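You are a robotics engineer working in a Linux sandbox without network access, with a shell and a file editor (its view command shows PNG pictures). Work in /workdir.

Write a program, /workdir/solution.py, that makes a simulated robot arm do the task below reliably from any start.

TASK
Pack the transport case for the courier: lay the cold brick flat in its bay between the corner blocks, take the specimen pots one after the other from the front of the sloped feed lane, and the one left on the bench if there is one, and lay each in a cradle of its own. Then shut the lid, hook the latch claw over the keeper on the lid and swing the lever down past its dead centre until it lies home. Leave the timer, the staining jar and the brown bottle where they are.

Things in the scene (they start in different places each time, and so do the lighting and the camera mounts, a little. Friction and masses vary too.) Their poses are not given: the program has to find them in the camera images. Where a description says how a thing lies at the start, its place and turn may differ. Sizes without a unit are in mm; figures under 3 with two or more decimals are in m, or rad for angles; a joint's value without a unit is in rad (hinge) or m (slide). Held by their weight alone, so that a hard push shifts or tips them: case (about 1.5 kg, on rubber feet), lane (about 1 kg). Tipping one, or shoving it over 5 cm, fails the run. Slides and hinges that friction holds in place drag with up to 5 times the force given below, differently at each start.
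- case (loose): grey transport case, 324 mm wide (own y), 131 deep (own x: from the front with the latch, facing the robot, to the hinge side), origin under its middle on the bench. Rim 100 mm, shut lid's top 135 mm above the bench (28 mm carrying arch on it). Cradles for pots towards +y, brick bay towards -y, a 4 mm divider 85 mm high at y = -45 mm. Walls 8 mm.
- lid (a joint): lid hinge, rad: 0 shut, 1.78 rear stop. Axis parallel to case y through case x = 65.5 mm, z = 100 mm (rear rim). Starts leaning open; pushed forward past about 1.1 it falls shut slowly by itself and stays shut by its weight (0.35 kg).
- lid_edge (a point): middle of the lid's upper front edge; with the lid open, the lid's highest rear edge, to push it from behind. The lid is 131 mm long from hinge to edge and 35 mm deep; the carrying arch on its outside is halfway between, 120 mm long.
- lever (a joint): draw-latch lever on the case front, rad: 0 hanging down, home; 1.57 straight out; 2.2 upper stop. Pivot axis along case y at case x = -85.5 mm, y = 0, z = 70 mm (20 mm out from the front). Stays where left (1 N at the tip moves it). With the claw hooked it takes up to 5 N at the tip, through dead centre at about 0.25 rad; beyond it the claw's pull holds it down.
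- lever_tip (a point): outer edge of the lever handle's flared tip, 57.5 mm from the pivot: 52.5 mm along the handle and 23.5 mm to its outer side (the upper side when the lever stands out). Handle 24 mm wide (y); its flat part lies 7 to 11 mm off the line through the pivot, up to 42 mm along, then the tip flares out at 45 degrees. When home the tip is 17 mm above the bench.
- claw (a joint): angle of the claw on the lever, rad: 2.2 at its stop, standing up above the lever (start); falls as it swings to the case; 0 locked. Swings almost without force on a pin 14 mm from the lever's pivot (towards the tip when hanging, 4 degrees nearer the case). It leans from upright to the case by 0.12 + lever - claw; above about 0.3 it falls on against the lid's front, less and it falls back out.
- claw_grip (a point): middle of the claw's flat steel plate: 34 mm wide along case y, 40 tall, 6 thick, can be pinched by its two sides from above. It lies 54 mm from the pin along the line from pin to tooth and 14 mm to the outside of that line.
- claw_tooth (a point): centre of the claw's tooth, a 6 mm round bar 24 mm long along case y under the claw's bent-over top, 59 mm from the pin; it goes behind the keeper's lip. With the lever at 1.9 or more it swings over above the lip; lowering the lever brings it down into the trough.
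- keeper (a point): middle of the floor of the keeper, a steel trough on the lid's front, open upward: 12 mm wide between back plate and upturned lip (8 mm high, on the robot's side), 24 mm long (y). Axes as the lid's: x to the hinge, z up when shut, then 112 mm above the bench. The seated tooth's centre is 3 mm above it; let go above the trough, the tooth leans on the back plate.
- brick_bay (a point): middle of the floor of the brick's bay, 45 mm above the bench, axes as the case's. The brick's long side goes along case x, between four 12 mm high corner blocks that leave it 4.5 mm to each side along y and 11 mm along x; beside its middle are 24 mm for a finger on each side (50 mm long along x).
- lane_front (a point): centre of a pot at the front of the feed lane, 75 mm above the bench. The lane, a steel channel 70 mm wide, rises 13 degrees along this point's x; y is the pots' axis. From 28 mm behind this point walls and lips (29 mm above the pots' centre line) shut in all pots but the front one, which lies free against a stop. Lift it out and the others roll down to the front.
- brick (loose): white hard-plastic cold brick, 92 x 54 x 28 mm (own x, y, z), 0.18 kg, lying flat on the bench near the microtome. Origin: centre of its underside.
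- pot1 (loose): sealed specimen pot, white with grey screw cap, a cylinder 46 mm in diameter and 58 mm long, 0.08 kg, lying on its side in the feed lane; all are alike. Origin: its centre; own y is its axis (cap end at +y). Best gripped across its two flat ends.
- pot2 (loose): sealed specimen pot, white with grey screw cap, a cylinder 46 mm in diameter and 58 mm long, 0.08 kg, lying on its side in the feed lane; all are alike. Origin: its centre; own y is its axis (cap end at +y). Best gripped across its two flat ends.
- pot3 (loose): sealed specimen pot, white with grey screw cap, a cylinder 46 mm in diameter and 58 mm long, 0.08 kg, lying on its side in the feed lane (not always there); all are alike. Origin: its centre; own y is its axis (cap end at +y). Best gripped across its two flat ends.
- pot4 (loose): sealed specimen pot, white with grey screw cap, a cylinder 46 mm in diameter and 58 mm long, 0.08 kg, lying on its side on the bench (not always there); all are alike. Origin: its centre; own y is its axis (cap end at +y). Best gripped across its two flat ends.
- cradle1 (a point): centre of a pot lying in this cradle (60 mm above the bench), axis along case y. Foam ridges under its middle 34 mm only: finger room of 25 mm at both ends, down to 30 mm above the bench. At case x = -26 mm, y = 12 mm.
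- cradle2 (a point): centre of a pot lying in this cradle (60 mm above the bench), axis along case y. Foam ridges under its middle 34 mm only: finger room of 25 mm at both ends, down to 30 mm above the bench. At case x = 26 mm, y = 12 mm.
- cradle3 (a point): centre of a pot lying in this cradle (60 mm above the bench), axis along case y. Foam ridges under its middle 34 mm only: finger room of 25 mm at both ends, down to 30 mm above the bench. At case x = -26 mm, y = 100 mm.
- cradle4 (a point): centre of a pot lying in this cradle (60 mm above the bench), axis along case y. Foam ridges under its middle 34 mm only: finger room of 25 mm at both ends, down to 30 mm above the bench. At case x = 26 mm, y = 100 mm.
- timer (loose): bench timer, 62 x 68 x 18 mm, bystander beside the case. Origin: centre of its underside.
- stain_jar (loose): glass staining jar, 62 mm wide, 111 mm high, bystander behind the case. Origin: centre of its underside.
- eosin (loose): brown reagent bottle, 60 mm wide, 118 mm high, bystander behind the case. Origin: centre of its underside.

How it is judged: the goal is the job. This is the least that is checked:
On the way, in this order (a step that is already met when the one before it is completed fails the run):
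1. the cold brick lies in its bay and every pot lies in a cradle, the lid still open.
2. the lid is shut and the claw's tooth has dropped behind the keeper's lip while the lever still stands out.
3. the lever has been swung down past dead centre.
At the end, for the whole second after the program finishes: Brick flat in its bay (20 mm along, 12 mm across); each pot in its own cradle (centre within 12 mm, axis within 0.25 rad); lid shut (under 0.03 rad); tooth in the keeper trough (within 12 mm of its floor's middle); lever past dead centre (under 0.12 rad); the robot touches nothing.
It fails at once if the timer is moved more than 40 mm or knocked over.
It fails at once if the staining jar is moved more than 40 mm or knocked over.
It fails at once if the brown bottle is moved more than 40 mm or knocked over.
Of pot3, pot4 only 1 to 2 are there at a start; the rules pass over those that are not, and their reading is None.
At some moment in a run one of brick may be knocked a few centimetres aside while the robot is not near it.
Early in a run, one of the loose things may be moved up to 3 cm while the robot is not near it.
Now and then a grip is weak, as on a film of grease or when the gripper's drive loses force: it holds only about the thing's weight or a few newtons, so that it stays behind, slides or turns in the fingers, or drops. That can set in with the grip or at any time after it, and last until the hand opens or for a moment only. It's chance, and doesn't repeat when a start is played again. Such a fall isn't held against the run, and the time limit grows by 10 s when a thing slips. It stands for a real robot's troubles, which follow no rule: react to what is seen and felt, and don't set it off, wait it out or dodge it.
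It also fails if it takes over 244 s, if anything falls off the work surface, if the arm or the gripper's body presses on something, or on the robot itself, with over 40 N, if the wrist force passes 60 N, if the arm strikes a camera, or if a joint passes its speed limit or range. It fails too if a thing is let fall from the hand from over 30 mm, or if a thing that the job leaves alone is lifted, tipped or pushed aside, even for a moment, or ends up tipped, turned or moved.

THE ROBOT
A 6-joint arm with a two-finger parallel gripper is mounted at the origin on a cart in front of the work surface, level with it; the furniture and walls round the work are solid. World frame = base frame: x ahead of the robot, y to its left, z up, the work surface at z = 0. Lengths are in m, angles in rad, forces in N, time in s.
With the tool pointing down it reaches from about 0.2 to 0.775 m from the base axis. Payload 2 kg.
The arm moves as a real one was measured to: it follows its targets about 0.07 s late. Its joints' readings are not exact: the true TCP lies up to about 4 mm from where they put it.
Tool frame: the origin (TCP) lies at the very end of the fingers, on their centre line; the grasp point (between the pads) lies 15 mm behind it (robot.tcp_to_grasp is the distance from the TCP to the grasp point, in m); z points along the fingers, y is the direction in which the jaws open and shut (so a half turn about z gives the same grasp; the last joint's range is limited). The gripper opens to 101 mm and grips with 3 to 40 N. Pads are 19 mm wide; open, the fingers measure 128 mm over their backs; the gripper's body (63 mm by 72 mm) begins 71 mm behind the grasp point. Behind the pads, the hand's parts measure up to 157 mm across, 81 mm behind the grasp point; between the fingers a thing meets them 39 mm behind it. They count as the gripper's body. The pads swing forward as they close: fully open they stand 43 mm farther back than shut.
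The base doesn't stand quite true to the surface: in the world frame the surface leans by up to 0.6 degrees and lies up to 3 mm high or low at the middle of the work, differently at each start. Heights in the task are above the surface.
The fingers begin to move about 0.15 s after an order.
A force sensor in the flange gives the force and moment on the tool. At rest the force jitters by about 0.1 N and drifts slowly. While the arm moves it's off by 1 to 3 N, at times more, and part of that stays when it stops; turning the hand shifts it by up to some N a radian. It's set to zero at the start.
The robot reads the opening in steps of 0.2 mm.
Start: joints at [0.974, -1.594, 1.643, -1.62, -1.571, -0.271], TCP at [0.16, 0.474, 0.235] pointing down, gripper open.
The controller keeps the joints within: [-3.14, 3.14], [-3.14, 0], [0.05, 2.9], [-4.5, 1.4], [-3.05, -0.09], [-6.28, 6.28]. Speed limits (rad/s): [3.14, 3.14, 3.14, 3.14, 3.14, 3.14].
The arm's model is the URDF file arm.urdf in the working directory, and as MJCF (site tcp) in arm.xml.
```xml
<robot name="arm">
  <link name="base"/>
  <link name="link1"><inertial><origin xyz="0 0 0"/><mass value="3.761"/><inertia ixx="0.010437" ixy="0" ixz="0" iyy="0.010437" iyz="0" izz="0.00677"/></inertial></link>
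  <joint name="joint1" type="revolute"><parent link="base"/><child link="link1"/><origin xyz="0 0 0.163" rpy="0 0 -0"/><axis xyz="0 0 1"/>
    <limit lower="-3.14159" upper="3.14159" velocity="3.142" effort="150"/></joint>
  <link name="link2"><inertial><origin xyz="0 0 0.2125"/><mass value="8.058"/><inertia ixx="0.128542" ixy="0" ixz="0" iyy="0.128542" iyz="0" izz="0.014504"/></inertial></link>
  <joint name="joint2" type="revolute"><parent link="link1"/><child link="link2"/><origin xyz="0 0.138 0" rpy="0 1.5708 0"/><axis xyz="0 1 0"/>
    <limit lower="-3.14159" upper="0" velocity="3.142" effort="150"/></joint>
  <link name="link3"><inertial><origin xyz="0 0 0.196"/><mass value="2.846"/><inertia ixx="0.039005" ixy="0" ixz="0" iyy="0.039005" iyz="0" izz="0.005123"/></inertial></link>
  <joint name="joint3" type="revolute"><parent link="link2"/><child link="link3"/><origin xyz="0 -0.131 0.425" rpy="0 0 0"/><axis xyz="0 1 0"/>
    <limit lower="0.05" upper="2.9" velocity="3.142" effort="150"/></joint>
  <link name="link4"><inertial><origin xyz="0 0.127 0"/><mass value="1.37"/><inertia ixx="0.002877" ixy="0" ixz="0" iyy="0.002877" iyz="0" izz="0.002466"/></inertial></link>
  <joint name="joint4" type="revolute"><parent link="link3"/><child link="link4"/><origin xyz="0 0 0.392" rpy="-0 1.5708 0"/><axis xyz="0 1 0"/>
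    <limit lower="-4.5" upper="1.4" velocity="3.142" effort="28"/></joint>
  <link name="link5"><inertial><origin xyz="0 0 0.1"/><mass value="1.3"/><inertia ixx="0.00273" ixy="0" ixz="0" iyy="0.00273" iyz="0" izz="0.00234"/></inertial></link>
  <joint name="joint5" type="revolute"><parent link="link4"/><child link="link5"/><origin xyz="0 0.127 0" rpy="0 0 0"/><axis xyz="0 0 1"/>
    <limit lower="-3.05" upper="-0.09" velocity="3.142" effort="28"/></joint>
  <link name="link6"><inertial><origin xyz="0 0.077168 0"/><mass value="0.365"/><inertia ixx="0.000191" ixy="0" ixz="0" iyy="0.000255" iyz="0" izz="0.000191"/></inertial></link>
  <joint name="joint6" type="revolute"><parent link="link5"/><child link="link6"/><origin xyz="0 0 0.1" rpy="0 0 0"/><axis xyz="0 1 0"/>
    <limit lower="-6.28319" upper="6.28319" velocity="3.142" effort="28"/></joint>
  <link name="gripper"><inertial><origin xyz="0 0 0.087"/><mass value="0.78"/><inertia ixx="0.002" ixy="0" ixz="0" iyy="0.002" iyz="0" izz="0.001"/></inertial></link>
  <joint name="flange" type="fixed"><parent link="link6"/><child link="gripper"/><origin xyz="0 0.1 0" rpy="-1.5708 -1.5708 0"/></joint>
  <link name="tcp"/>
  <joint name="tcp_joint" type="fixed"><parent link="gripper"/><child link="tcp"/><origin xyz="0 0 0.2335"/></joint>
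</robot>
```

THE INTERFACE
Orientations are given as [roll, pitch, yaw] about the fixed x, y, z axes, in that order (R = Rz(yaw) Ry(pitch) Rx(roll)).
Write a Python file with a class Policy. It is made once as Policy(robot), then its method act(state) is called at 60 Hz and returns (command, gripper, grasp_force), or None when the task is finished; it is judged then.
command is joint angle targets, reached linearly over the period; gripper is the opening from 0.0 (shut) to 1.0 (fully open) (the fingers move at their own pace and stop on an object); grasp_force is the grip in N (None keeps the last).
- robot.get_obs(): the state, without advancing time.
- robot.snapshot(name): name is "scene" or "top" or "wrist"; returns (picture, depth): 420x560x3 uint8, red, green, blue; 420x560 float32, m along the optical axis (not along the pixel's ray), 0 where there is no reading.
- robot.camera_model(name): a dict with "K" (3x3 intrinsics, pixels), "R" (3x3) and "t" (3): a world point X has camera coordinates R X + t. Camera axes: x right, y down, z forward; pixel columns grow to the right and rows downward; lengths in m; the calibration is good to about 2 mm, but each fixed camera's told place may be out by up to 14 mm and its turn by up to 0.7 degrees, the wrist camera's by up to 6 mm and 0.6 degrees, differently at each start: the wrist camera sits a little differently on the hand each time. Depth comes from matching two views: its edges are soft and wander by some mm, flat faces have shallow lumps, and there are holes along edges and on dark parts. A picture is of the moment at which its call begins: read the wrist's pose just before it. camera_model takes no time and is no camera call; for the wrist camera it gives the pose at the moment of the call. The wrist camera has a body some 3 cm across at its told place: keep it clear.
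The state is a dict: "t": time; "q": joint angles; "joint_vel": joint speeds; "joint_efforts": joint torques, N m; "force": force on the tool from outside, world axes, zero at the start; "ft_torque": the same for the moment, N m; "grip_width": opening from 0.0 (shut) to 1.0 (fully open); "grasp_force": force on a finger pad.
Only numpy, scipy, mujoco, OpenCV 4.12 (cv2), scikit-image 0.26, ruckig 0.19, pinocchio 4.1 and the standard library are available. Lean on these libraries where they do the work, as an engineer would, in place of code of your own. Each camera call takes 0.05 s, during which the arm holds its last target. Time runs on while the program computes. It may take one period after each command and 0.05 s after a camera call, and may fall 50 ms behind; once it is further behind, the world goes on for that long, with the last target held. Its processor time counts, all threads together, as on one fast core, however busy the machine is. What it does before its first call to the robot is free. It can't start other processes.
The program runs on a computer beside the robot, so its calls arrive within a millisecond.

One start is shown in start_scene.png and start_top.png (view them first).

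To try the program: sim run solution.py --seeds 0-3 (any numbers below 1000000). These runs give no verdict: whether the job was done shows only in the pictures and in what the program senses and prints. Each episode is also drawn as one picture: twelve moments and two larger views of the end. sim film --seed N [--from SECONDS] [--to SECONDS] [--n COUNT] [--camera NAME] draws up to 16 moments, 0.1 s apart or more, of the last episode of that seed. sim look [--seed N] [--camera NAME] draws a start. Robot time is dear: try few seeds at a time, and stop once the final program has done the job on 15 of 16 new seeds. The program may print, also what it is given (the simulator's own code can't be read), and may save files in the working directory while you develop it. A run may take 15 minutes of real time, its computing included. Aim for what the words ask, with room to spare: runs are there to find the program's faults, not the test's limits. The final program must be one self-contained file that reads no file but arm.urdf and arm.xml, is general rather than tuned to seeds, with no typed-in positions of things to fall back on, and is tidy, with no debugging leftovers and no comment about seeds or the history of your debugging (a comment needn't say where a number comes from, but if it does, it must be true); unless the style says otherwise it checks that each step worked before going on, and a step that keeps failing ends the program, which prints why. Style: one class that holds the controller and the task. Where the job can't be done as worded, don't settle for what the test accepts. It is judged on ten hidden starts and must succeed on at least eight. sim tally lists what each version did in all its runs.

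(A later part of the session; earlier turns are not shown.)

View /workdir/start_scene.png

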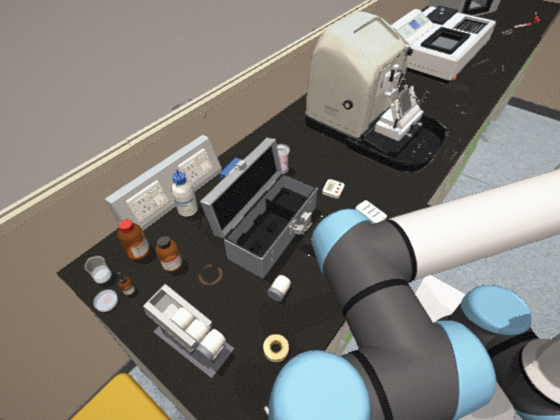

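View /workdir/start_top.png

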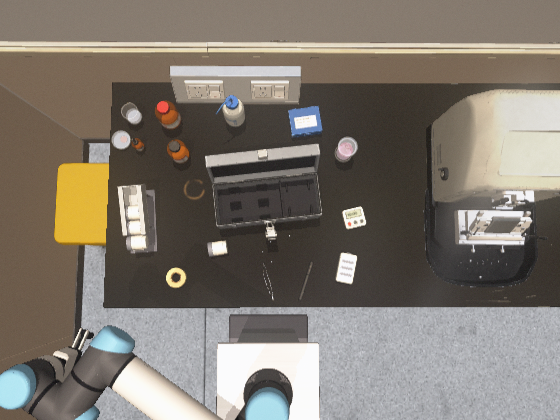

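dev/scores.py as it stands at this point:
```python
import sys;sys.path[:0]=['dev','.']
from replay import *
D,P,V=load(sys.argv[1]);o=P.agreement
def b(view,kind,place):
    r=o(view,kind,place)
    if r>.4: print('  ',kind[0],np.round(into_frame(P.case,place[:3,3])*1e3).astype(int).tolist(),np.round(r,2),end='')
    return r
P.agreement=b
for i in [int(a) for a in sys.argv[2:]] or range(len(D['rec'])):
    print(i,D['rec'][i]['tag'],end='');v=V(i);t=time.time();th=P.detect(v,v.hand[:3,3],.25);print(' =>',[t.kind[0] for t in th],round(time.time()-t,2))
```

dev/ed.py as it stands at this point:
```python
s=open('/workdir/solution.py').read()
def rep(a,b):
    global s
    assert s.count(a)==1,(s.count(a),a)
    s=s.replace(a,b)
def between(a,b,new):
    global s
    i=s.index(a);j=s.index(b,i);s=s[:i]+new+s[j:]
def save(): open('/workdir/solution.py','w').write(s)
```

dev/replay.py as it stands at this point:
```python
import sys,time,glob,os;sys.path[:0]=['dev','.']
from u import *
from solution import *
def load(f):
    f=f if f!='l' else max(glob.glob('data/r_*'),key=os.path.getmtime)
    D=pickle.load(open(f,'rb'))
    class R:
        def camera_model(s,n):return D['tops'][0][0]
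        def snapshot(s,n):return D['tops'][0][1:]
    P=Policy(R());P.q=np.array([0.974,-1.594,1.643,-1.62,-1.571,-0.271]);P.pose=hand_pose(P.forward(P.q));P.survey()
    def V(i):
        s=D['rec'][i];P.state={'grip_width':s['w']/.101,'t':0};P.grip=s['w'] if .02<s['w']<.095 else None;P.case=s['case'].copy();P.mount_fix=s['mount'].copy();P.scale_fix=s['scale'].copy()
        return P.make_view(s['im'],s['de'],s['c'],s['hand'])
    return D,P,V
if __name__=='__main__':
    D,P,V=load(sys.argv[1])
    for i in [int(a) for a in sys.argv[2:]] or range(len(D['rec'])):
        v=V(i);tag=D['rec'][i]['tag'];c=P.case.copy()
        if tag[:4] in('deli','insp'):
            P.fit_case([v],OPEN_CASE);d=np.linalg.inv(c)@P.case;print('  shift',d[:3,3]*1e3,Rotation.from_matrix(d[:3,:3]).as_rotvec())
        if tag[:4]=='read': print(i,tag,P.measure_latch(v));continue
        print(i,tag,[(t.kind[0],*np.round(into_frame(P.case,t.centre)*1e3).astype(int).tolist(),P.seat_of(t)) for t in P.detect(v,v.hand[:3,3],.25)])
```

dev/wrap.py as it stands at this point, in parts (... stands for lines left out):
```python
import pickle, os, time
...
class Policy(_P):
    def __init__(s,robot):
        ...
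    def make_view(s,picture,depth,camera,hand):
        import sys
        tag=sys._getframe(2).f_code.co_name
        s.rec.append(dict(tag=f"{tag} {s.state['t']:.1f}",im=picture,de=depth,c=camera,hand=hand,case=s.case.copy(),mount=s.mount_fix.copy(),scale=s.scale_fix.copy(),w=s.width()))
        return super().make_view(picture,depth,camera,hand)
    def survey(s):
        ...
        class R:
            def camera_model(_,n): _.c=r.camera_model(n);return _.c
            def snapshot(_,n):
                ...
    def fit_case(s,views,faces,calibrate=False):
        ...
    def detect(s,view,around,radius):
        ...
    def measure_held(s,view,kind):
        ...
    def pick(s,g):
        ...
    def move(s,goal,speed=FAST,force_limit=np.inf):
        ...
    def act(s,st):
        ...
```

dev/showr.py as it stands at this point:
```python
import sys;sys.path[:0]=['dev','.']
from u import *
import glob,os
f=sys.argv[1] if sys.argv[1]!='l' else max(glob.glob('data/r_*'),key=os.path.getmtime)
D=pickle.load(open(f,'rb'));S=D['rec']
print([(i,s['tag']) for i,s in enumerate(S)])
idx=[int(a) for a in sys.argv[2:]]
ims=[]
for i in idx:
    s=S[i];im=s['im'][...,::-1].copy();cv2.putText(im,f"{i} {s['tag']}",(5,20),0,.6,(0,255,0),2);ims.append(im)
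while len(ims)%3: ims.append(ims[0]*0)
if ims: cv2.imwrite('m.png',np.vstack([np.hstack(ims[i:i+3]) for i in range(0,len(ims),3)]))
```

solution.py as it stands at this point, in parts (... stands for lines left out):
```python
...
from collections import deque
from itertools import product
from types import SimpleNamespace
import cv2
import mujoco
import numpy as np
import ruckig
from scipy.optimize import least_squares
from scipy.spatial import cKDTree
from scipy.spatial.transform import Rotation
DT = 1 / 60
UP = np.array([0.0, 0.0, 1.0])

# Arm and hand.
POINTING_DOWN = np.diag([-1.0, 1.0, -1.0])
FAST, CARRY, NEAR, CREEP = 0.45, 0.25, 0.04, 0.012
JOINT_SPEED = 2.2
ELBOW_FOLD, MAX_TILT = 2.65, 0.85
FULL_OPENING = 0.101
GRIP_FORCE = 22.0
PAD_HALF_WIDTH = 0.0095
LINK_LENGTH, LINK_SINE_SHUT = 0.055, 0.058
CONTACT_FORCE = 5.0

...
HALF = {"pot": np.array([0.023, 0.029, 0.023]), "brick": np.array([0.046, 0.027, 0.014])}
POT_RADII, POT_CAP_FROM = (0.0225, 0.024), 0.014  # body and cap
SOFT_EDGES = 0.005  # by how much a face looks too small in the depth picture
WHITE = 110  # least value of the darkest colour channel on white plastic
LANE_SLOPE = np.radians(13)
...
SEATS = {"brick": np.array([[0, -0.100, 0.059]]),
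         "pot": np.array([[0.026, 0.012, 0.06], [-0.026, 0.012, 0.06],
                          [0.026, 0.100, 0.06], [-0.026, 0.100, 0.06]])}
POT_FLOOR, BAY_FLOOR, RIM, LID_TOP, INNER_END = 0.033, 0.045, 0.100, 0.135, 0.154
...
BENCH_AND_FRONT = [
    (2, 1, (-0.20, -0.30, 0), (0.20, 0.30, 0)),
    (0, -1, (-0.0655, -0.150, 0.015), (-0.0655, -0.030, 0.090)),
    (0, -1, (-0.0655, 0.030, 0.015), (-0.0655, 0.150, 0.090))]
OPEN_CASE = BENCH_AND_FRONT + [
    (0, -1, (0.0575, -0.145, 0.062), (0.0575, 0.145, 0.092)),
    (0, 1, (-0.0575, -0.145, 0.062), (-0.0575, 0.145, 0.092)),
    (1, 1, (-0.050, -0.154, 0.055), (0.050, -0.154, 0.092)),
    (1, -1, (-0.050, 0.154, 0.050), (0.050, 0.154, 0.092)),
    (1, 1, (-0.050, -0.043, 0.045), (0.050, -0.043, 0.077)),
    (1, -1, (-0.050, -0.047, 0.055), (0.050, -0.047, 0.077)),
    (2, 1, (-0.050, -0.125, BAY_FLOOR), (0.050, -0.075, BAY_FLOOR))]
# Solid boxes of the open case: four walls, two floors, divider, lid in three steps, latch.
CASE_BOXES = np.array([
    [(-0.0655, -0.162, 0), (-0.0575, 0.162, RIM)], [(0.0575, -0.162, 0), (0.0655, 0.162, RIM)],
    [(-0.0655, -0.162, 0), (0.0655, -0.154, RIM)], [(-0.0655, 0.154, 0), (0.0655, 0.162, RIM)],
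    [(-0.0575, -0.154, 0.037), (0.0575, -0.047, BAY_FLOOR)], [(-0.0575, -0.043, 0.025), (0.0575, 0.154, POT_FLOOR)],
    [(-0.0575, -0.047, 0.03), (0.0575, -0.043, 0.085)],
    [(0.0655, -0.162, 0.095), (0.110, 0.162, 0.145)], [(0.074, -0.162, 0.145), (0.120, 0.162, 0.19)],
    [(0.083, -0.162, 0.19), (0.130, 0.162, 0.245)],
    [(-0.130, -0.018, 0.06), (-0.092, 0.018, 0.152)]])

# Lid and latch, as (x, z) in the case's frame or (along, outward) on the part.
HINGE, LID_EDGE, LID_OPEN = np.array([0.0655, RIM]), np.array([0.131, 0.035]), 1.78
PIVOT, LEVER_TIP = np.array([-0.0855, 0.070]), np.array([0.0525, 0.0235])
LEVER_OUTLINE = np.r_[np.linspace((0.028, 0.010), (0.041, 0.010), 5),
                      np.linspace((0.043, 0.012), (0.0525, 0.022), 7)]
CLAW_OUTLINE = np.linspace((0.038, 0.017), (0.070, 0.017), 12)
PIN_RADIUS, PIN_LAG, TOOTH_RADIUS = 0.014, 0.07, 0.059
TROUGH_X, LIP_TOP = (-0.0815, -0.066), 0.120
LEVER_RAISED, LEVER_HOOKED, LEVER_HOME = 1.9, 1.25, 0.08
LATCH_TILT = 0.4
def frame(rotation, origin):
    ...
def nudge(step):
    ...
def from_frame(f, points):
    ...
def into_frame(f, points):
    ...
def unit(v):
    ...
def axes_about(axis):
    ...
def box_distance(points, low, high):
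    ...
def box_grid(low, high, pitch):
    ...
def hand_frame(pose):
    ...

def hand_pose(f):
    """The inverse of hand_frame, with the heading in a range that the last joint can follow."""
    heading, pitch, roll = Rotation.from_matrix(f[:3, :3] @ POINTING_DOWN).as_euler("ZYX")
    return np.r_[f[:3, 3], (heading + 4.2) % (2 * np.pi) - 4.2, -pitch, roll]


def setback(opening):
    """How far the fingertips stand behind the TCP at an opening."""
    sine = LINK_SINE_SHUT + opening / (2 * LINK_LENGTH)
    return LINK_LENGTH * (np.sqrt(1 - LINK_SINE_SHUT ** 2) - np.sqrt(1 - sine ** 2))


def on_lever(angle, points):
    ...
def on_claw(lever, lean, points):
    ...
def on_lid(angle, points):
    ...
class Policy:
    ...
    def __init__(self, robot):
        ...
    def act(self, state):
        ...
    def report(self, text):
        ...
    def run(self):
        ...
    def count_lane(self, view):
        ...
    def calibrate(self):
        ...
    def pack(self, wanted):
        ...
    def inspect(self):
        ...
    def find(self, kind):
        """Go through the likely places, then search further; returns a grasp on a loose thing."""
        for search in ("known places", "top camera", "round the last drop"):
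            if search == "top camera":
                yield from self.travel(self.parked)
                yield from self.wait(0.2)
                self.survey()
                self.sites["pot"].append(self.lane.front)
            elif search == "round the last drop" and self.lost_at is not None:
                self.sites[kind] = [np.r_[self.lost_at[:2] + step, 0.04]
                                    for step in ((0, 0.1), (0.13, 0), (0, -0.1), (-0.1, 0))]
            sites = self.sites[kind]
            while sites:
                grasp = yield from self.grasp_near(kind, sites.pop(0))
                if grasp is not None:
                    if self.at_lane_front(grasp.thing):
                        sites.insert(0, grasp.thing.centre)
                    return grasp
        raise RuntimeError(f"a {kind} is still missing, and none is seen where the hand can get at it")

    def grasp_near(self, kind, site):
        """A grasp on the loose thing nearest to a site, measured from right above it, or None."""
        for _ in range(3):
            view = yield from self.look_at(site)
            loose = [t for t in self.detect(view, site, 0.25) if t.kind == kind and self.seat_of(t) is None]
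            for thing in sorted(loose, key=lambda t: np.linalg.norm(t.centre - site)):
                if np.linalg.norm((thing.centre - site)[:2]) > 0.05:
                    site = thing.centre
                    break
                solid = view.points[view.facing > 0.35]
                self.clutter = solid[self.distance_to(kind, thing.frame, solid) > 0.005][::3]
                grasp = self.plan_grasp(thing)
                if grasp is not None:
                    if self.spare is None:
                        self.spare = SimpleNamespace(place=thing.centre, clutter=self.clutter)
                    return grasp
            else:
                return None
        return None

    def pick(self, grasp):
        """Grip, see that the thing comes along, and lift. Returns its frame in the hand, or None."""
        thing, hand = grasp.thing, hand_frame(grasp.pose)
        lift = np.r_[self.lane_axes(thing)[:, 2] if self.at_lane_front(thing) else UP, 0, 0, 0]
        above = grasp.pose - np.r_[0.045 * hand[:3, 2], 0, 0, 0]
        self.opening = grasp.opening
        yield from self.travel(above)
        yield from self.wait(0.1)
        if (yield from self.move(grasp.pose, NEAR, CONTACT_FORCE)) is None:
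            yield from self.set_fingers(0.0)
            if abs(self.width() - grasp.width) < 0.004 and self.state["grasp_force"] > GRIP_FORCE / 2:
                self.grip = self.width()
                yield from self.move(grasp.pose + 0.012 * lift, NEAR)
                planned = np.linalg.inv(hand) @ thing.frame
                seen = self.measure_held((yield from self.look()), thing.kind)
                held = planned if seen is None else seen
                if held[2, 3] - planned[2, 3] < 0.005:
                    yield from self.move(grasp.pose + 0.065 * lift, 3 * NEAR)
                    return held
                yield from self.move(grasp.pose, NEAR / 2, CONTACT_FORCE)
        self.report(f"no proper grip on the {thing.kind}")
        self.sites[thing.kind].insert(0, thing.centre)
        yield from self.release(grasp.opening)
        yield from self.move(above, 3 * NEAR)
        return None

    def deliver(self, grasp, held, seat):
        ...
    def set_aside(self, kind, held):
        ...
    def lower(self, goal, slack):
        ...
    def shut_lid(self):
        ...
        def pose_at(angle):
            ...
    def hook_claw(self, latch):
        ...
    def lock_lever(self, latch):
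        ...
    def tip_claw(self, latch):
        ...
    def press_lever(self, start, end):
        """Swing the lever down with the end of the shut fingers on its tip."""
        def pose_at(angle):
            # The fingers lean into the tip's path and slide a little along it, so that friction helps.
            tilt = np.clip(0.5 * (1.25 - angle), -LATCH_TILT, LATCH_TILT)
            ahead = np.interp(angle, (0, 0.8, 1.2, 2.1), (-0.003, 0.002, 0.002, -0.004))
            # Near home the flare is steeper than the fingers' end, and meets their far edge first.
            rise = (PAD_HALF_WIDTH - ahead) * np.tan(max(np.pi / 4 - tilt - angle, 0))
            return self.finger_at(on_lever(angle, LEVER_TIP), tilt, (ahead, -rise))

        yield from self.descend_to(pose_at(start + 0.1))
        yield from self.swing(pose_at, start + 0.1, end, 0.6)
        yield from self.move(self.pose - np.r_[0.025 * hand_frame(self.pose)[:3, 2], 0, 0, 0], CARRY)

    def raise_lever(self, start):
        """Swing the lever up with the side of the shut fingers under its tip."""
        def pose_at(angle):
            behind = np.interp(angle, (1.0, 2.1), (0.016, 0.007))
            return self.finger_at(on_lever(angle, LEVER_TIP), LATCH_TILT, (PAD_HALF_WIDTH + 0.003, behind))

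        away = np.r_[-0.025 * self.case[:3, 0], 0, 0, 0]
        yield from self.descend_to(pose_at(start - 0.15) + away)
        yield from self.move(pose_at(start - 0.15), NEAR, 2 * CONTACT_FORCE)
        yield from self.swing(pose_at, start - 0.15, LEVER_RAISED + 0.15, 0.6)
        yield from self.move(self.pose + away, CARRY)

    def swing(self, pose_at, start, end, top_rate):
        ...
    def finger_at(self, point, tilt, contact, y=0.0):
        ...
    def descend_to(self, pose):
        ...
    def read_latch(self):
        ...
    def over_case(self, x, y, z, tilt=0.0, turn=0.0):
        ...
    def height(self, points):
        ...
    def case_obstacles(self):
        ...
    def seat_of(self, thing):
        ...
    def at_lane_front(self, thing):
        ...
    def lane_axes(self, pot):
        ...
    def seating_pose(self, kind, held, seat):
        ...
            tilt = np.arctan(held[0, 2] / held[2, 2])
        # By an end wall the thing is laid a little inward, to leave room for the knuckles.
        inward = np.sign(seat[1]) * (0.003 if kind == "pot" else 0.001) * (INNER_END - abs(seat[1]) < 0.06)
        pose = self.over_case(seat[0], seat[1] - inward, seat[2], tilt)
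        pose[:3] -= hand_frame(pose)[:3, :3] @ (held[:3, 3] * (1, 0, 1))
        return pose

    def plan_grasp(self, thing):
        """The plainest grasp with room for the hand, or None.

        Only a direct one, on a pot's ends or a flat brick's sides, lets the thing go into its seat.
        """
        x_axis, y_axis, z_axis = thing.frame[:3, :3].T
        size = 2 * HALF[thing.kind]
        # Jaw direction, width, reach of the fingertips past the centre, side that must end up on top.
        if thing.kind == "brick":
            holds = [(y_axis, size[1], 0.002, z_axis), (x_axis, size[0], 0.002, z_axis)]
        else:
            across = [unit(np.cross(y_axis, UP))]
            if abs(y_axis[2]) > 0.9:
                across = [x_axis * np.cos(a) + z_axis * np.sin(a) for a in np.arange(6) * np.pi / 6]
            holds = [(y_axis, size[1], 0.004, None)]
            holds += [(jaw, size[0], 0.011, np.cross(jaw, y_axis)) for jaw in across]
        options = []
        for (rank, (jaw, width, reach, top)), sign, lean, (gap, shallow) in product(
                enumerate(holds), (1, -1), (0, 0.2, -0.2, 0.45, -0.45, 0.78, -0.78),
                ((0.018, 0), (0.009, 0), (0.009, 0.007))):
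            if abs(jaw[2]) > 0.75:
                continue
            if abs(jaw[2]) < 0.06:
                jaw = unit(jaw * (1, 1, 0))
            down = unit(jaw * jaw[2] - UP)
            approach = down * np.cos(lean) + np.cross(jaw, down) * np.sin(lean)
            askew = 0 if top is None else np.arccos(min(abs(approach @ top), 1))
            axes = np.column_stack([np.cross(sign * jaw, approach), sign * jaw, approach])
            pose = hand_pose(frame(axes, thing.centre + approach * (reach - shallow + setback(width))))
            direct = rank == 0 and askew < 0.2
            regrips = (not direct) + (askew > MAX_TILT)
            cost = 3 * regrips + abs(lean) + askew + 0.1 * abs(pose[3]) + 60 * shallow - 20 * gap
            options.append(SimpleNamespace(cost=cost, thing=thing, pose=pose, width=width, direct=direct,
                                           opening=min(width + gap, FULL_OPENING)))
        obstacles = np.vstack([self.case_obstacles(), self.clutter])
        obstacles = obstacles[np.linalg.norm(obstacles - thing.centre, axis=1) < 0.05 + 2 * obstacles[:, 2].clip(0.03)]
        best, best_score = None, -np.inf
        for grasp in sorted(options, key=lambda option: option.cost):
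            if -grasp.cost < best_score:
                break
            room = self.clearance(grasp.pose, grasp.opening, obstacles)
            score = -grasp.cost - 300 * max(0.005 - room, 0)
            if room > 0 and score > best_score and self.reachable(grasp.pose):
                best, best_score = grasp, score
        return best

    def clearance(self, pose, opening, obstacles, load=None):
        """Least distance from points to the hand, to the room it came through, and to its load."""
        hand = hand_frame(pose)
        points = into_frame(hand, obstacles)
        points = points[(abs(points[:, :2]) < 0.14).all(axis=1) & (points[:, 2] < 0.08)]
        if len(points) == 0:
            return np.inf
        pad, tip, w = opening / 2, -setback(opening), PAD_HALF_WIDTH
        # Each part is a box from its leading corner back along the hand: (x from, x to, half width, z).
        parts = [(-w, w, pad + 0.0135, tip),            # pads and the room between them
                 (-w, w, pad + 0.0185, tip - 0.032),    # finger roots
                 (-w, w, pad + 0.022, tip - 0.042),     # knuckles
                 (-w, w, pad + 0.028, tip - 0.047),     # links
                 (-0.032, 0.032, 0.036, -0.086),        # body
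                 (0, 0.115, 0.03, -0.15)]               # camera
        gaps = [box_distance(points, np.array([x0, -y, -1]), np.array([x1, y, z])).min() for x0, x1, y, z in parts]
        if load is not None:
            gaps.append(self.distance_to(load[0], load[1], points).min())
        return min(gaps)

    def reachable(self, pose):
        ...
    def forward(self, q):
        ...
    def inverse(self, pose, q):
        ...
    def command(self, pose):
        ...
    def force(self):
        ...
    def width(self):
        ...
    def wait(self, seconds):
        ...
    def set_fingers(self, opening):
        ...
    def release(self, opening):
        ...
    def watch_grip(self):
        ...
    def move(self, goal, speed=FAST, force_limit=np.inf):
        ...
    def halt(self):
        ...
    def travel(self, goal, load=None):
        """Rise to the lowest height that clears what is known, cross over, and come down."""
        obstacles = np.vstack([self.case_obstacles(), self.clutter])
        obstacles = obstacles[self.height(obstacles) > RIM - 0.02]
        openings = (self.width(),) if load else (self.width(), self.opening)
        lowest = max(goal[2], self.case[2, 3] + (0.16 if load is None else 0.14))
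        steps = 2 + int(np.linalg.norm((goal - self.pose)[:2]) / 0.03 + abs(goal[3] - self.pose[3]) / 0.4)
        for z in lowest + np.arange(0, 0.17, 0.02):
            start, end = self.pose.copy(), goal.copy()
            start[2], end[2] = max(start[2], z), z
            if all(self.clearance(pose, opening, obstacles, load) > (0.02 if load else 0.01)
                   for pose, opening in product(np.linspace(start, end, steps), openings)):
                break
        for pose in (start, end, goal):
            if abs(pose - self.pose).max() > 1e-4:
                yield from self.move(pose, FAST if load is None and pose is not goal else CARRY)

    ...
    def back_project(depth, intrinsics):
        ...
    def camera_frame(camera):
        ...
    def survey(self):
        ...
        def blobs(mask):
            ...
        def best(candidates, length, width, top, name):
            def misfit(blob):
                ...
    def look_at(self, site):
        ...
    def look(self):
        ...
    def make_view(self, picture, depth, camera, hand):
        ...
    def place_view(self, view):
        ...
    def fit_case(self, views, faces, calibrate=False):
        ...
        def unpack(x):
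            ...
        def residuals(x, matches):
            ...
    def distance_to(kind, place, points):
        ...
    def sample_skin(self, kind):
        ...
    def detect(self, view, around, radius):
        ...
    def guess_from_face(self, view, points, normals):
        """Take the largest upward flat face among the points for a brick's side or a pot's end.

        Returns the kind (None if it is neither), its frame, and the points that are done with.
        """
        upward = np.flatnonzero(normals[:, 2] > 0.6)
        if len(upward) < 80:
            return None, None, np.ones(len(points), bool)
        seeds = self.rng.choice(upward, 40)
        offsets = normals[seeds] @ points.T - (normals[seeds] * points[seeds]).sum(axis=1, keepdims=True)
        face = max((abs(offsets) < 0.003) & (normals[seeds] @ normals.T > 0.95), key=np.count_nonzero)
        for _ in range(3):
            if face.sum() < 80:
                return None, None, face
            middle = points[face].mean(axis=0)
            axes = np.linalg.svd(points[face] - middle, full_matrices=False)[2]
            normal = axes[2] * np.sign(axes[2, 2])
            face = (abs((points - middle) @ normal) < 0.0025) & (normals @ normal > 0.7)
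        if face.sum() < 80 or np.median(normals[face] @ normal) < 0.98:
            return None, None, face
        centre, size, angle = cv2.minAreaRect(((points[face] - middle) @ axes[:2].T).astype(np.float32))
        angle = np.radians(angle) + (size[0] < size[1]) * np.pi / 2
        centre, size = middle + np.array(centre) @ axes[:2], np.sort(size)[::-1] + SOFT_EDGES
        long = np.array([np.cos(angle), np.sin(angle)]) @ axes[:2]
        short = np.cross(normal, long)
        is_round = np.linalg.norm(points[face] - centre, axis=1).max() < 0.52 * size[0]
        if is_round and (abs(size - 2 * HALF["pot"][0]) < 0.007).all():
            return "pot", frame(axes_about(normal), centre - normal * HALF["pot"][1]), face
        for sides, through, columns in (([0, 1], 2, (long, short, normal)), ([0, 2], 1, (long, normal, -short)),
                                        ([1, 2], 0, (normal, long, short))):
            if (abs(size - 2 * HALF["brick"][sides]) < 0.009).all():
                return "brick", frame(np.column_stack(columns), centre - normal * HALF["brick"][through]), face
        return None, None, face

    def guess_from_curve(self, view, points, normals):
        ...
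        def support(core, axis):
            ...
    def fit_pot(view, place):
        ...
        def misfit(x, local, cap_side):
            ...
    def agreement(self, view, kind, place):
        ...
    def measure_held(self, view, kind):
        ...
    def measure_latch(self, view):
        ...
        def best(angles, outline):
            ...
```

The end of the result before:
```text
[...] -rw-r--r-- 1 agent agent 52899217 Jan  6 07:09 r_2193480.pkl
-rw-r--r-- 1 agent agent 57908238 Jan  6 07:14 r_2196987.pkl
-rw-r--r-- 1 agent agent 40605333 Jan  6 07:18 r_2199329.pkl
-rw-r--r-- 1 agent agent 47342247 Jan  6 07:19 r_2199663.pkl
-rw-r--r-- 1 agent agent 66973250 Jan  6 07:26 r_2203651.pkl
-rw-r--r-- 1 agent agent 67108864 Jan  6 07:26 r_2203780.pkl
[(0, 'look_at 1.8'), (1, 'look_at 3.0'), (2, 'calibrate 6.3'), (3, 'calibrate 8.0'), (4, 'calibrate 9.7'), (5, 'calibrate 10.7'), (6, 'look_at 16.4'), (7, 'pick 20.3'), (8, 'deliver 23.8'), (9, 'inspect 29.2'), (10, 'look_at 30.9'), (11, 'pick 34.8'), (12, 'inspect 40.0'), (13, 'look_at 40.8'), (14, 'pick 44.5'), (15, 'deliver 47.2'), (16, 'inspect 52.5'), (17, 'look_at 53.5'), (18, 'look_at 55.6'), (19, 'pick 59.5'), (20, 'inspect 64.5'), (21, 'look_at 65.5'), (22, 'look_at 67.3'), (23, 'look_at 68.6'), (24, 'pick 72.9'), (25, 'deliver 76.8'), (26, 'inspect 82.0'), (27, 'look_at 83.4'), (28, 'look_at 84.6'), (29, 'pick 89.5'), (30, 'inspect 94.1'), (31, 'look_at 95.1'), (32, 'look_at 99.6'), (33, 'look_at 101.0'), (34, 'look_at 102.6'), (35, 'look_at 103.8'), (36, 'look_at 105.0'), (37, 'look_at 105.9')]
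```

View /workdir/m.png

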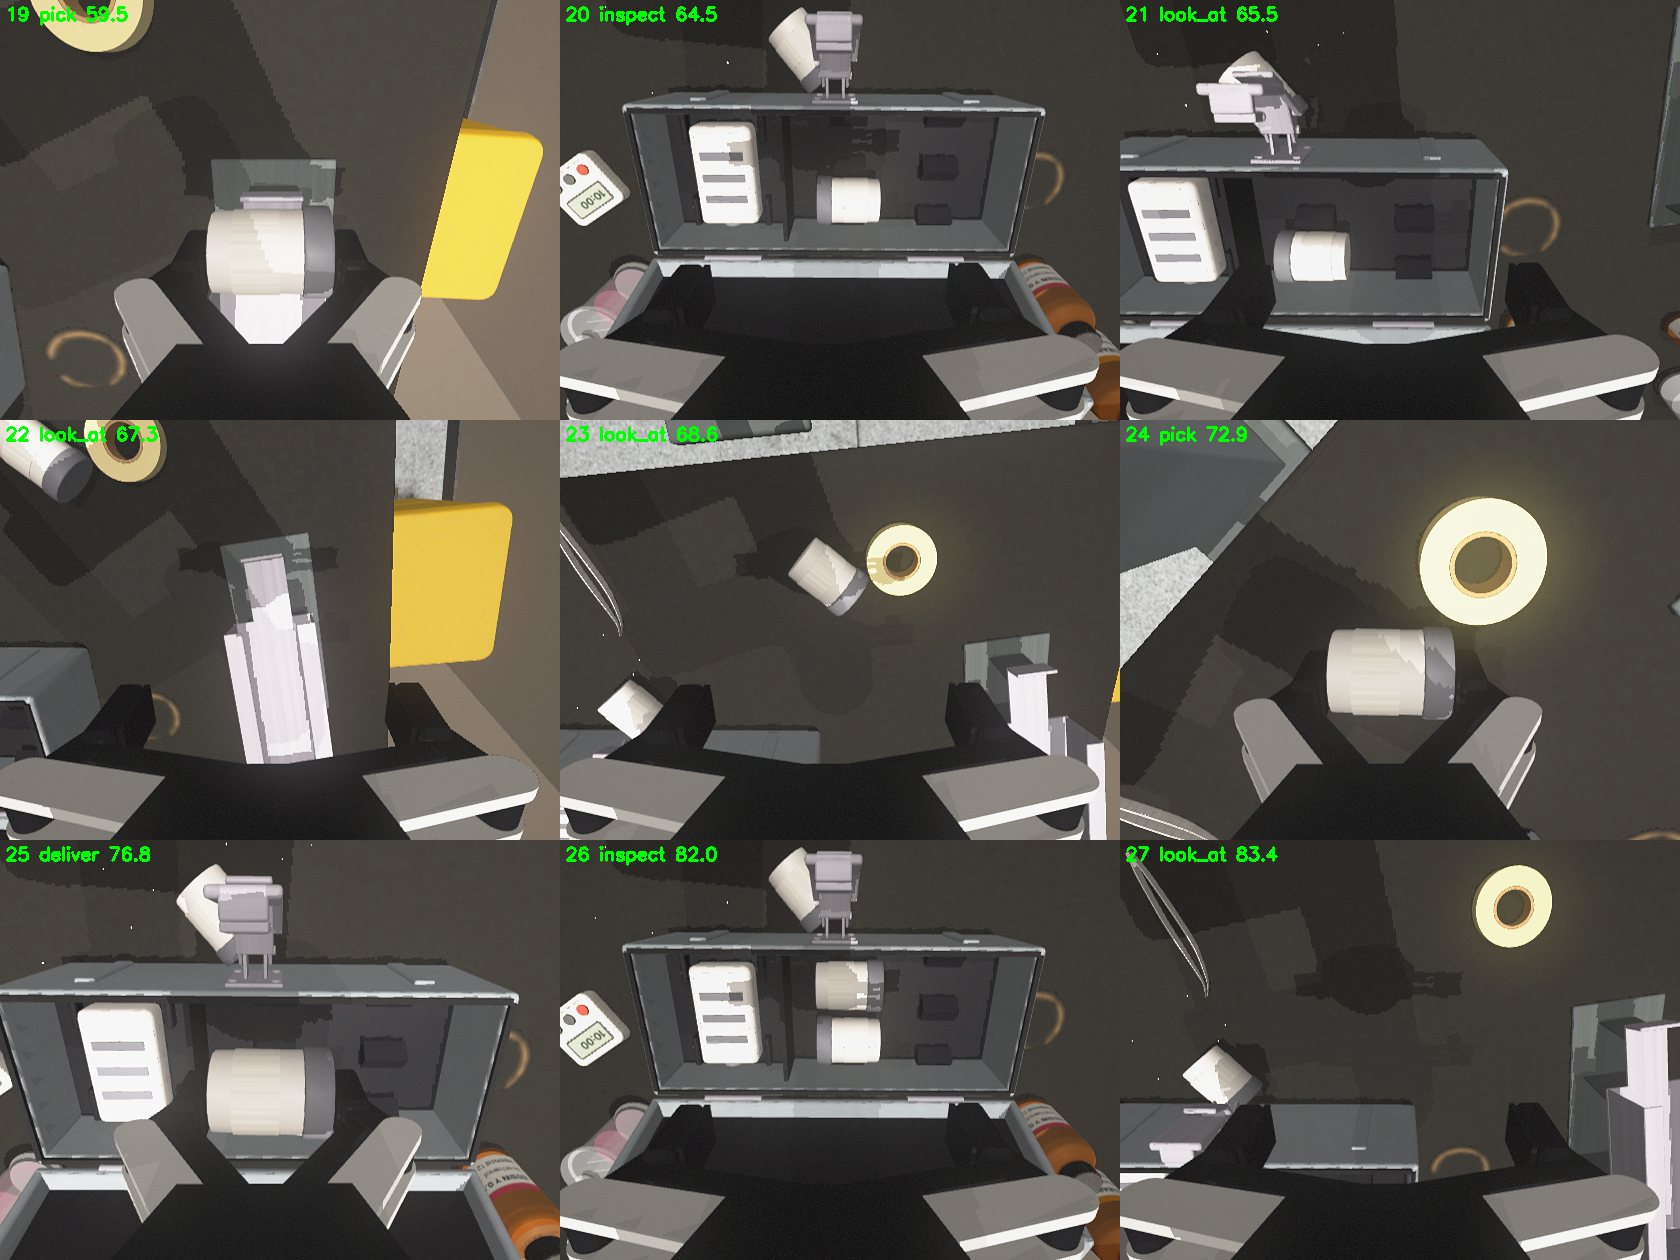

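```bash
cd /workdir; rm data/r_2203780.pkl; python3 dev/showr.py data/r_2203651.pkl 28 29 30 31 32 33 35 36 37 >/dev/null; python3 dev/scores.py data/r_2203651.pkl 20 21 27 28 29 30 31 32 33 34 35 36 37
```

View /workdir/m.png

```text
20 inspect 64.5   p [-105, -26, 22] 0.42   b [1, -98, 59] 0.9   p [27, 12, 59] 0.88 => ['b', 'p'] 0.09
21 look_at 65.5   b [1, -97, 59] 0.91   p [27, 13, 59] 0.92 => ['p', 'b'] 0.07
27 look_at 83.4   p [-103, -28, 21] 0.73 => ['p'] 0.13
28 look_at 84.6   p [-104, -27, 21] 0.68   b [2, -97, 59] 0.9   p [-26, 12, 58] 0.47   p [28, 12, 58] 0.74 => ['b', 'p', 'p'] 0.09
29 pick 89.5 => [] 0.07
30 inspect 94.1   b [0, -98, 59] 0.9   p [27, 13, 59] 0.83 => ['b', 'p'] 0.11
31 look_at 95.1   b [0, -97, 59] 0.9   p [27, 12, 58] 0.67 => ['b', 'p'] 0.13
32 look_at 99.6 => [] 0.09
33 look_at 101.0   p [27, 12, 59] 0.74 => ['p'] 0.1
34 look_at 102.6   p [-27, 13, 59] 0.45   b [0, -97, 60] 0.93   p [27, 13, 59] 0.81 => ['b', 'p'] 0.16
35 look_at 103.8   b [-1, -98, 59] 0.94 => ['b'] 0.12
36 look_at 105.0   p [-92, -29, 27] 0.67 => ['p'] 0.04
37 look_at 105.9   b [2, -97, 59] 0.94   p [27, 12, 58] 0.68 => ['b', 'p'] 0.11
```

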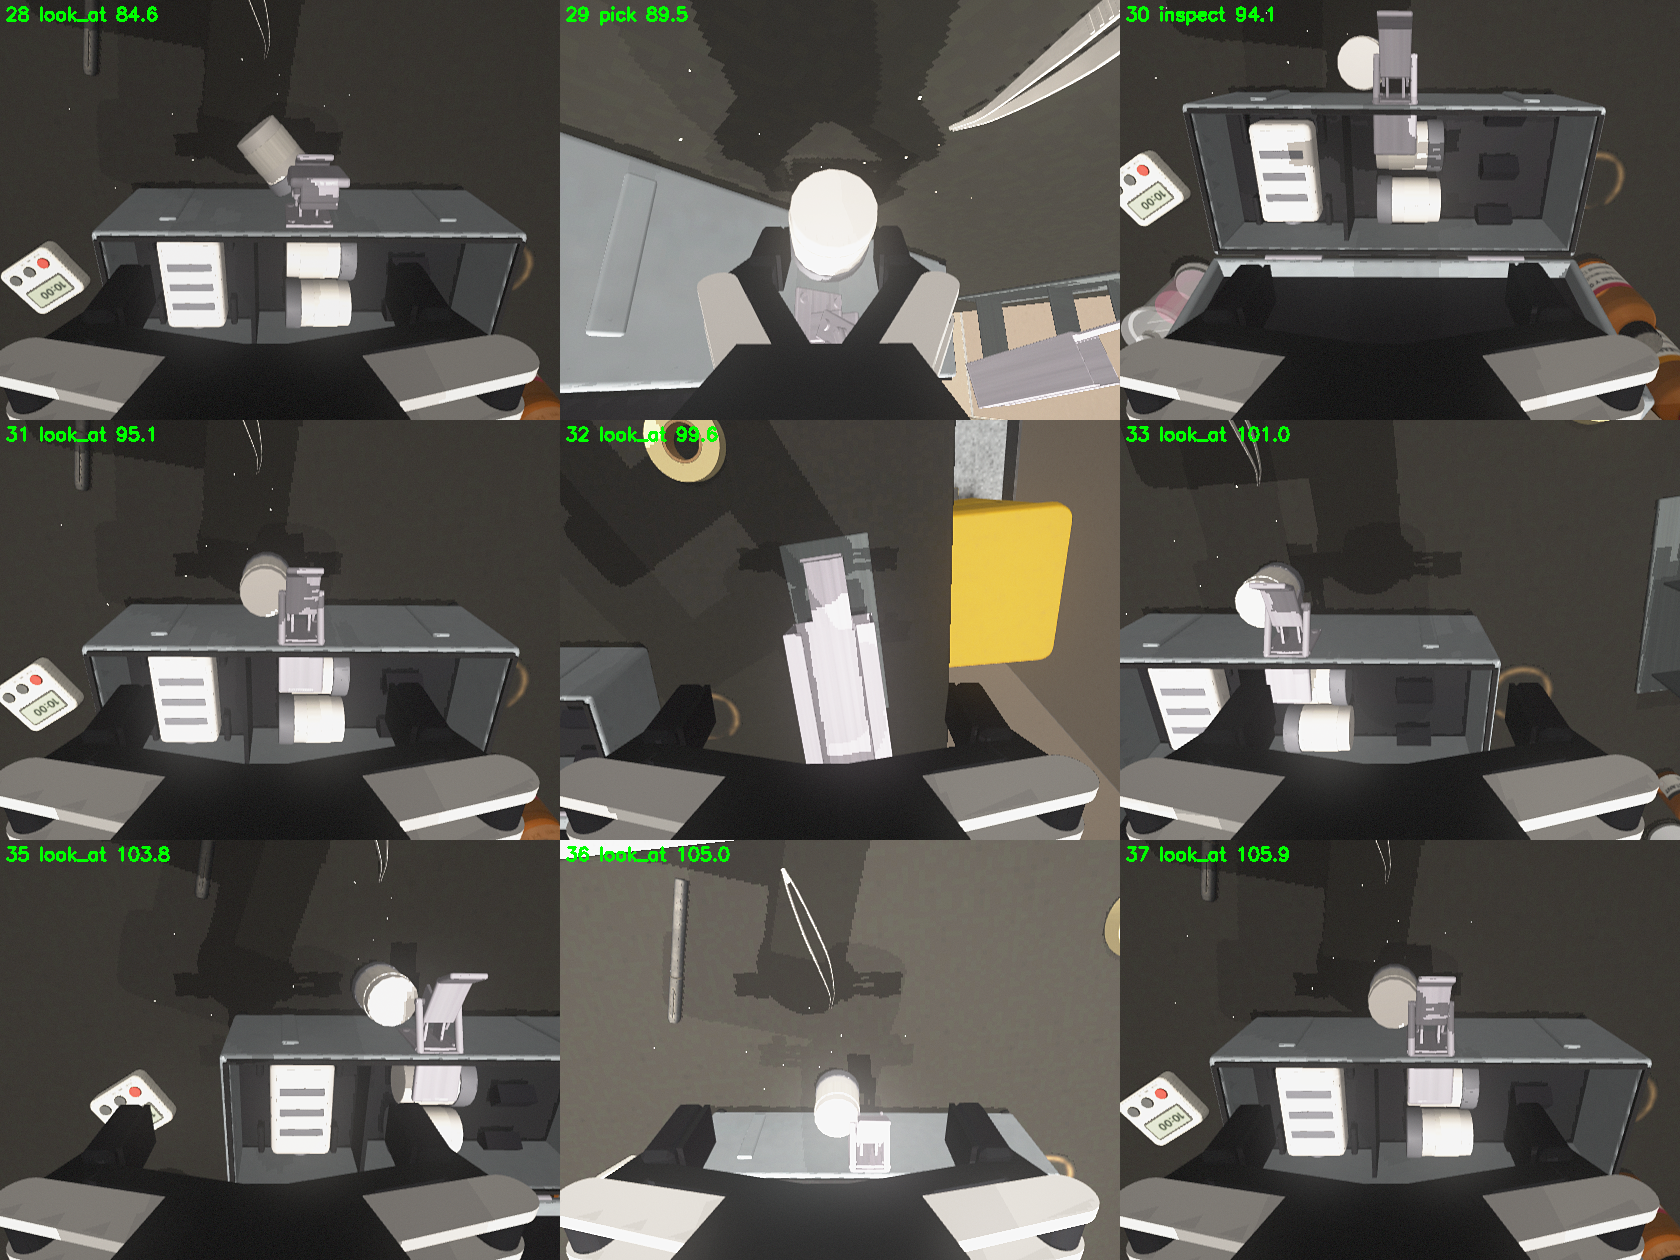

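```bash
cd /workdir; cat > dev/ed10.py <<'E'
from ed import *
rep('''    [(-0.130, -0.018, 0.06), (-0.092, 0.018, 0.152)]])''','''    [(-0.108, -0.018, 0.065), (-0.0655, 0.018, 0.090)], [(-0.127, -0.018, 0.090), (-0.095, 0.018, 0.152)]])
# Places round the case, in its frame, from which to look for a thing that has rolled out of sight.
ROUND_THE_CASE = [(-0.17, 0.12, 0.02), (-0.21, 0, 0.02), (-0.17, -0.2, 0.02), (0, -0.25, 0.02), (0, 0.23, 0.02)]''')
rep('lid in three steps, latch.','lid in three steps, latch in two.')
rep('ELBOW_FOLD, MAX_TILT = 2.65,','ELBOW_FOLD, MAX_TILT = 2.76,')
rep('''"round the last drop"):''','''"round the case"):''')
between('''            elif search == "round the last drop"''','''            sites = self.sites[kind]''','''            elif search == "round the case":
                self.sites[kind] = list(from_frame(self.case, ROUND_THE_CASE))
''')
between('''    def grasp_near''','''    def pick(self''','''    def grasp_near(self, kind, site):
        """A grasp on the loose thing nearest to a site, measured from right above it if it can be."""
        def loose_things(view, around, radius):
            things = [t for t in self.detect(view, around, radius) if t.kind == kind and self.seat_of(t) is None]
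            return sorted(things, key=lambda t: np.linalg.norm(t.centre - around))

        view = yield from self.look_at(site)
        for thing in loose_things(view, site, 0.25):
            grasp = self.plan_grasp(thing, view)
            if grasp is not None and np.linalg.norm((thing.centre - site)[:2]) > 0.05:
                closer = yield from self.look_at(thing.centre)
                again = loose_things(closer, thing.centre, 0.09)
                if again:
                    grasp = self.plan_grasp(again[0], closer)
            if grasp is not None:
                if self.spare is None:
                    self.spare = SimpleNamespace(place=grasp.thing.centre, clutter=self.clutter)
                return grasp
        return None

''')
rep('''        lift = np.r_[self.lane_axes(thing)[:, 2] if self.at_lane_front(thing) else UP, 0, 0, 0]
        above = grasp.pose - np.r_[0.045 * hand[:3, 2], 0, 0, 0]
''','''        above = shifted(grasp.pose, grasp.way_in)
''')
rep('grasp.pose + 0.012 * lift','shifted(grasp.pose, 0.012 * unit(grasp.way_out))')
rep('grasp.pose + 0.065 * lift','shifted(grasp.pose, grasp.way_out)')
rep('''def setback(''','''def shifted(pose, offset):
    return np.r_[pose[:3] + offset, pose[3:]]


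def setback(''')
import re,ed
ed.s=re.sub(r'(self\.pose|goal|pose) \+ np\.r_\[(.+?), 0, 0, 0\]',r'shifted(\1, \2)',ed.s)
rep('self.pose - np.r_[0.025 * hand_frame(self.pose)[:3, 2], 0, 0, 0]','shifted(self.pose, -0.025 * hand_frame(self.pose)[:3, 2])')
rep('away = np.r_[-0.025 * self.case[:3, 0], 0, 0, 0]','away = -0.025 * self.case[:3, 0]')
rep('pose_at(start - 0.15) + away','shifted(pose_at(start - 0.15), away)')
rep('self.pose + away','shifted(self.pose, away)')
rep('def plan_grasp(self, thing):','def plan_grasp(self, thing, view):')
between('''        obstacles = np.vstack([self.case_obstacles(), self.clutter])
        obstacles = obstacles[np.linalg''','''    def clearance''','''        solid = view.points[view.facing > 0.35]
        self.clutter = solid[self.distance_to(thing.kind, thing.frame, solid) > 0.005][::3]
        obstacles = np.vstack([self.case_obstacles(), self.clutter])
        # Low points matter only close by, high ones also where a tilted hand leans over them.
        obstacles = obstacles[np.linalg.norm(obstacles - thing.centre, axis=1) < 0.11 + 2 * obstacles[:, 2]]
        best, best_score = None, -np.inf
        for grasp in sorted(options, key=lambda option: option.cost):
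            if -grasp.cost < best_score:
                break
            room = self.clearance(grasp.pose, grasp.opening, obstacles)
            score = -grasp.cost - 300 * max(0.005 - room, 0)
            if room > 0 and score > best_score and self.reachable(grasp.pose) and self.plan_ways(grasp, obstacles):
                best, best_score = grasp, score
        return best

    def plan_ways(self, grasp, obstacles):
        """Give a grasp a straight way in and a way out, each to a point with free room above it."""
        hand, thing = hand_frame(grasp.pose), grasp.thing

        def free(way, opening, least, load=None):
            stops = np.r_[np.outer((1 / 3, 2 / 3), way), way + np.outer(np.arange(0, 0.15, 0.025), UP)]
            return (all(self.clearance(shifted(grasp.pose, stop), opening, obstacles, load) > least for stop in stops)
                    and self.reachable(shifted(grasp.pose, way)))

        backward = [-length * hand[:3, 2] for length in (0.045, 0.08, 0.115)]
        grasp.way_in = next((way for way in backward if free(way, grasp.opening, 0)), None)
        if grasp.way_in is None:
            return False
        if self.at_lane_front(thing):
            grasp.way_out = 0.065 * self.lane_axes(thing)[:, 2]
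        else:
            load = (thing.kind, np.linalg.inv(hand) @ thing.frame)
            grasp.way_out = next((way for way in [0.065 * UP] + backward if free(way, grasp.width, -0.002, load)), None)
        return grasp.way_out is not None

''')
rep('largest upward flat face','largest flat face')
between('''        upward = np.flatnonzero''','''        offsets =''','''        seeds = self.rng.choice(len(points), 40)
''')
rep('np.sign(axes[2, 2])','np.sign(axes[2] @ normals[face].mean(axis=0))')
save()
E
python3 dev/ed10.py; grep -n "0, 0, 0\]" solution.py
python3 - <<'E'
import re
s=open('dev/wrap.py').read()
s=s.replace("im=picture,de=depth,","im=cv2.imencode('.png',picture)[1],de=(np.clip(depth,0,3)*2e4).round().astype(np.uint16),")
open('dev/wrap.py','w').write(s)
s=open('dev/u.py').read()
s+='''
def loadrec(f):
    D=pickle.load(open(f,'rb'))
    for s in D['rec']:
        if s['de'].dtype==np.uint16: s['de']=s['de'].astype(np.float32)/2e4;s['im']=cv2.imdecode(s['im'],1)
    return D
'''
open('dev/u.py','w').write(s)
for f in('dev/replay.py','dev/showr.py'):
    s=open(f).read().replace("pickle.load(open(f,'rb'))","loadrec(f)");open(f,'w').write(s)
E
python3 dev/scores.py data/r_2203651.pkl 6 7 8 9 27 28 29 30 31 35 36 37
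cat > dev/plans.py <<'E'
import sys;sys.path[:0]=['dev','.']
from replay import *
D,P,V=load(sys.argv[1])
for i in [int(a) for a in sys.argv[2:]] or [i for i,s in enumerate(D['rec']) if s['tag'][:4]=='look']:
    v=V(i);P.pose=hand_pose(v.hand);q=P.q
    p0=hand_pose(P.forward(q))
    for a in np.linspace(0,1,8):q=P.inverse(p0+a*(P.pose-p0),q)
    P.q=q
    for t in P.detect(v,v.hand[:3,3],.25):
        if P.seat_of(t) is not None: continue
        t0=time.time();g=P.plan_grasp(t,v);print(i,t.kind,np.round(into_frame(P.case,t.centre),3),g and (g.pose[3:].round(2),round(float(g.opening),3),bool(g.direct),g.way_in.round(3),g.way_out.round(3)),round(time.time()-t0,2))
E
python3 dev/plans.py data/r_2203651.pkl; python3 dev/plans.py data/r_2196987.pkl
```

```text
6 look_at 16.4   b [-80, -314, 14] 0.96 => ['b'] 0.14
7 pick 20.3   p [-83, -324, 18] 0.44   p [-81, -303, 17] 0.42   b [-82, -314, 25] 0.86 => ['b'] 0.13
8 deliver 23.8   p [-1, -88, 136] 0.42   b [-1, -99, 144] 0.89 => ['b'] 0.22
9 inspect 29.2   b [1, -98, 59] 0.96 => ['b'] 0.06
27 look_at 83.4   p [-103, -28, 21] 0.73 => ['p'] 0.13
28 look_at 84.6   p [-104, -27, 21] 0.68   b [2, -97, 59] 0.9   p [-26, 12, 58] 0.47   p [28, 12, 58] 0.74 => ['b', 'p', 'p'] 0.11
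29 pick 89.5 => [] 0.08
30 inspect 94.1   b [0, -98, 59] 0.9   p [27, 13, 59] 0.83 => ['b', 'p'] 0.15
31 look_at 95.1   b [0, -97, 59] 0.9   p [27, 12, 58] 0.67 => ['b', 'p'] 0.17
35 look_at 103.8   b [-1, -98, 59] 0.94 => ['b'] 0.16
36 look_at 105.0   p [-92, -29, 27] 0.68 => ['p'] 0.05
37 look_at 105.9   b [2, -97, 59] 0.94   p [27, 12, 58] 0.68 => ['b', 'p'] 0.16
0 pot [-0.164  0.364  0.073] (array([ 0.08, -0.  ,  0.  ]), 0.076, True, array([-0.   , -0.   ,  0.045]), array([-0.015, -0.001,  0.063])) 0.04
0 pot [-0.12   0.372  0.084] None 0.11
0 pot [-0.192  0.143  0.022] (array([-0.71, -0.  ,  0.  ]), 0.076, True, array([-0.   , -0.   ,  0.045]), array([0.   , 0.   , 0.065])) 0.06
1 pot [-0.194  0.139  0.021] (array([-0.71, -0.  ,  0.  ]), 0.076, True, array([-0.   , -0.   ,  0.045]), array([0.   , 0.   , 0.065])) 0.07
6 brick [-0.08  -0.314  0.014] (array([-0.18, -0.  ,  0.  ]), 0.072, True, array([-0.   , -0.   ,  0.045]), array([0.   , 0.   , 0.065])) 0.06
10 brick [-0.03   0.372  0.066] None 0.43
10 pot [-0.153  0.357  0.073] (array([ 0.05, -0.  ,  0.  ]), 0.076, True, array([-0.   , -0.   ,  0.045]), array([-0.015, -0.001,  0.063])) 0.04
10 pot [-0.108  0.364  0.084] None 0.13
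13 pot [-0.026  0.026  0.059] (array([-0.09, -0.  ,  0.  ]), 0.076, True, array([-0.   , -0.   ,  0.045]), array([0.   , 0.   , 0.065])) 0.14
18 pot [-0.152  0.356  0.073] (array([ 0.05, -0.  ,  0.  ]), 0.076, True, array([-0.   , -0.   ,  0.045]), array([-0.015, -0.001,  0.063])) 0.04
22 pot [-0.247  0.173  0.022] (array([-0.78, -0.  ,  0.  ]), 0.076, True, array([-0.   , -0.   ,  0.045]), array([0.   , 0.   , 0.065])) 0.05
23 pot [-0.248  0.172  0.021] (array([-0.76, -0.  ,  0.  ]), 0.076, True, array([-0.   , -0.   ,  0.045]), array([0.   , 0.   , 0.065])) 0.06
27 pot [-0.103 -0.028  0.021] (array([0.55, 0.78, 0.  ]), 0.055, False, array([-0.027, -0.017,  0.032]), array([-0.048, -0.029,  0.057])) 0.56
28 pot [-0.104 -0.027  0.021] (array([0.68, 0.78, 0.  ]), 0.055, False, array([-0.025, -0.02 ,  0.032]), array([-0.025, -0.02 ,  0.032])) 0.5
36 pot [-0.092 -0.029  0.027] None 0.92
0 pot [-0.148  0.295  0.081] (array([ 0.18, -0.  ,  0.  ]), 0.076, True, array([-0.   , -0.   ,  0.045]), array([-0.014, -0.003,  0.063])) 0.03
0 pot [-0.061  0.32   0.102] None 0.08
0 pot [-0.105  0.309  0.092] None 0.11
1 pot [-0.156  0.077  0.027] (array([ 0.37, -0.  ,  0.  ]), 0.067, True, array([-0.   , -0.   ,  0.045]), array([0.   , 0.   , 0.065])) 0.07
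6 brick [-0.112 -0.331  0.014] (array([-0.08, -0.  ,  0.  ]), 0.072, True, array([-0.   , -0.   ,  0.045]), array([0.   , 0.   , 0.065])) 0.04
9 pot [-0.137  0.293  0.074] (array([ 0.21, -0.  ,  0.  ]), 0.076, True, array([-0.   , -0.   ,  0.045]), array([-0.014, -0.003,  0.063])) 0.03
9 pot [-0.095  0.308  0.084] None 0.1
9 pot [-0.051  0.32   0.094] None 0.08
12 brick [-0.012  0.328  0.067] None 0.16
12 pot [-0.136  0.293  0.073] (array([ 0.22, -0.  ,  0.  ]), 0.076, True, array([-0.   , -0.   ,  0.045]), array([-0.014, -0.003,  0.063])) 0.03
12 pot [-0.094  0.307  0.084] None 0.1
12 pot [-0.148  0.078  0.021] (array([ 0.35, -0.2 , -0.  ]), 0.076, True, array([0.008, 0.003, 0.044]), array([0.   , 0.   , 0.065])) 0.09
15 pot [-0.137  0.293  0.073] (array([ 0.23, -0.  ,  0.  ]), 0.076, True, array([-0.   , -0.   ,  0.045]), array([-0.014, -0.003,  0.063])) 0.02
15 pot [-0.147  0.077  0.021] (array([ 0.36, -0.2 , -0.  ]), 0.067, True, array([0.008, 0.003, 0.044]), array([0.   , 0.   , 0.065])) 0.12
18 pot [-0.148  0.077  0.021] (array([ 0.38, -0.2 , -0.  ]), 0.067, True, array([0.008, 0.003, 0.044]), array([0.   , 0.   , 0.065])) 0.12
19 pot [-0.147  0.077  0.021] (array([ 0.35, -0.2 , -0.  ]), 0.067, True, array([0.008, 0.003, 0.044]), array([0.   , 0.   , 0.065])) 0.15
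```

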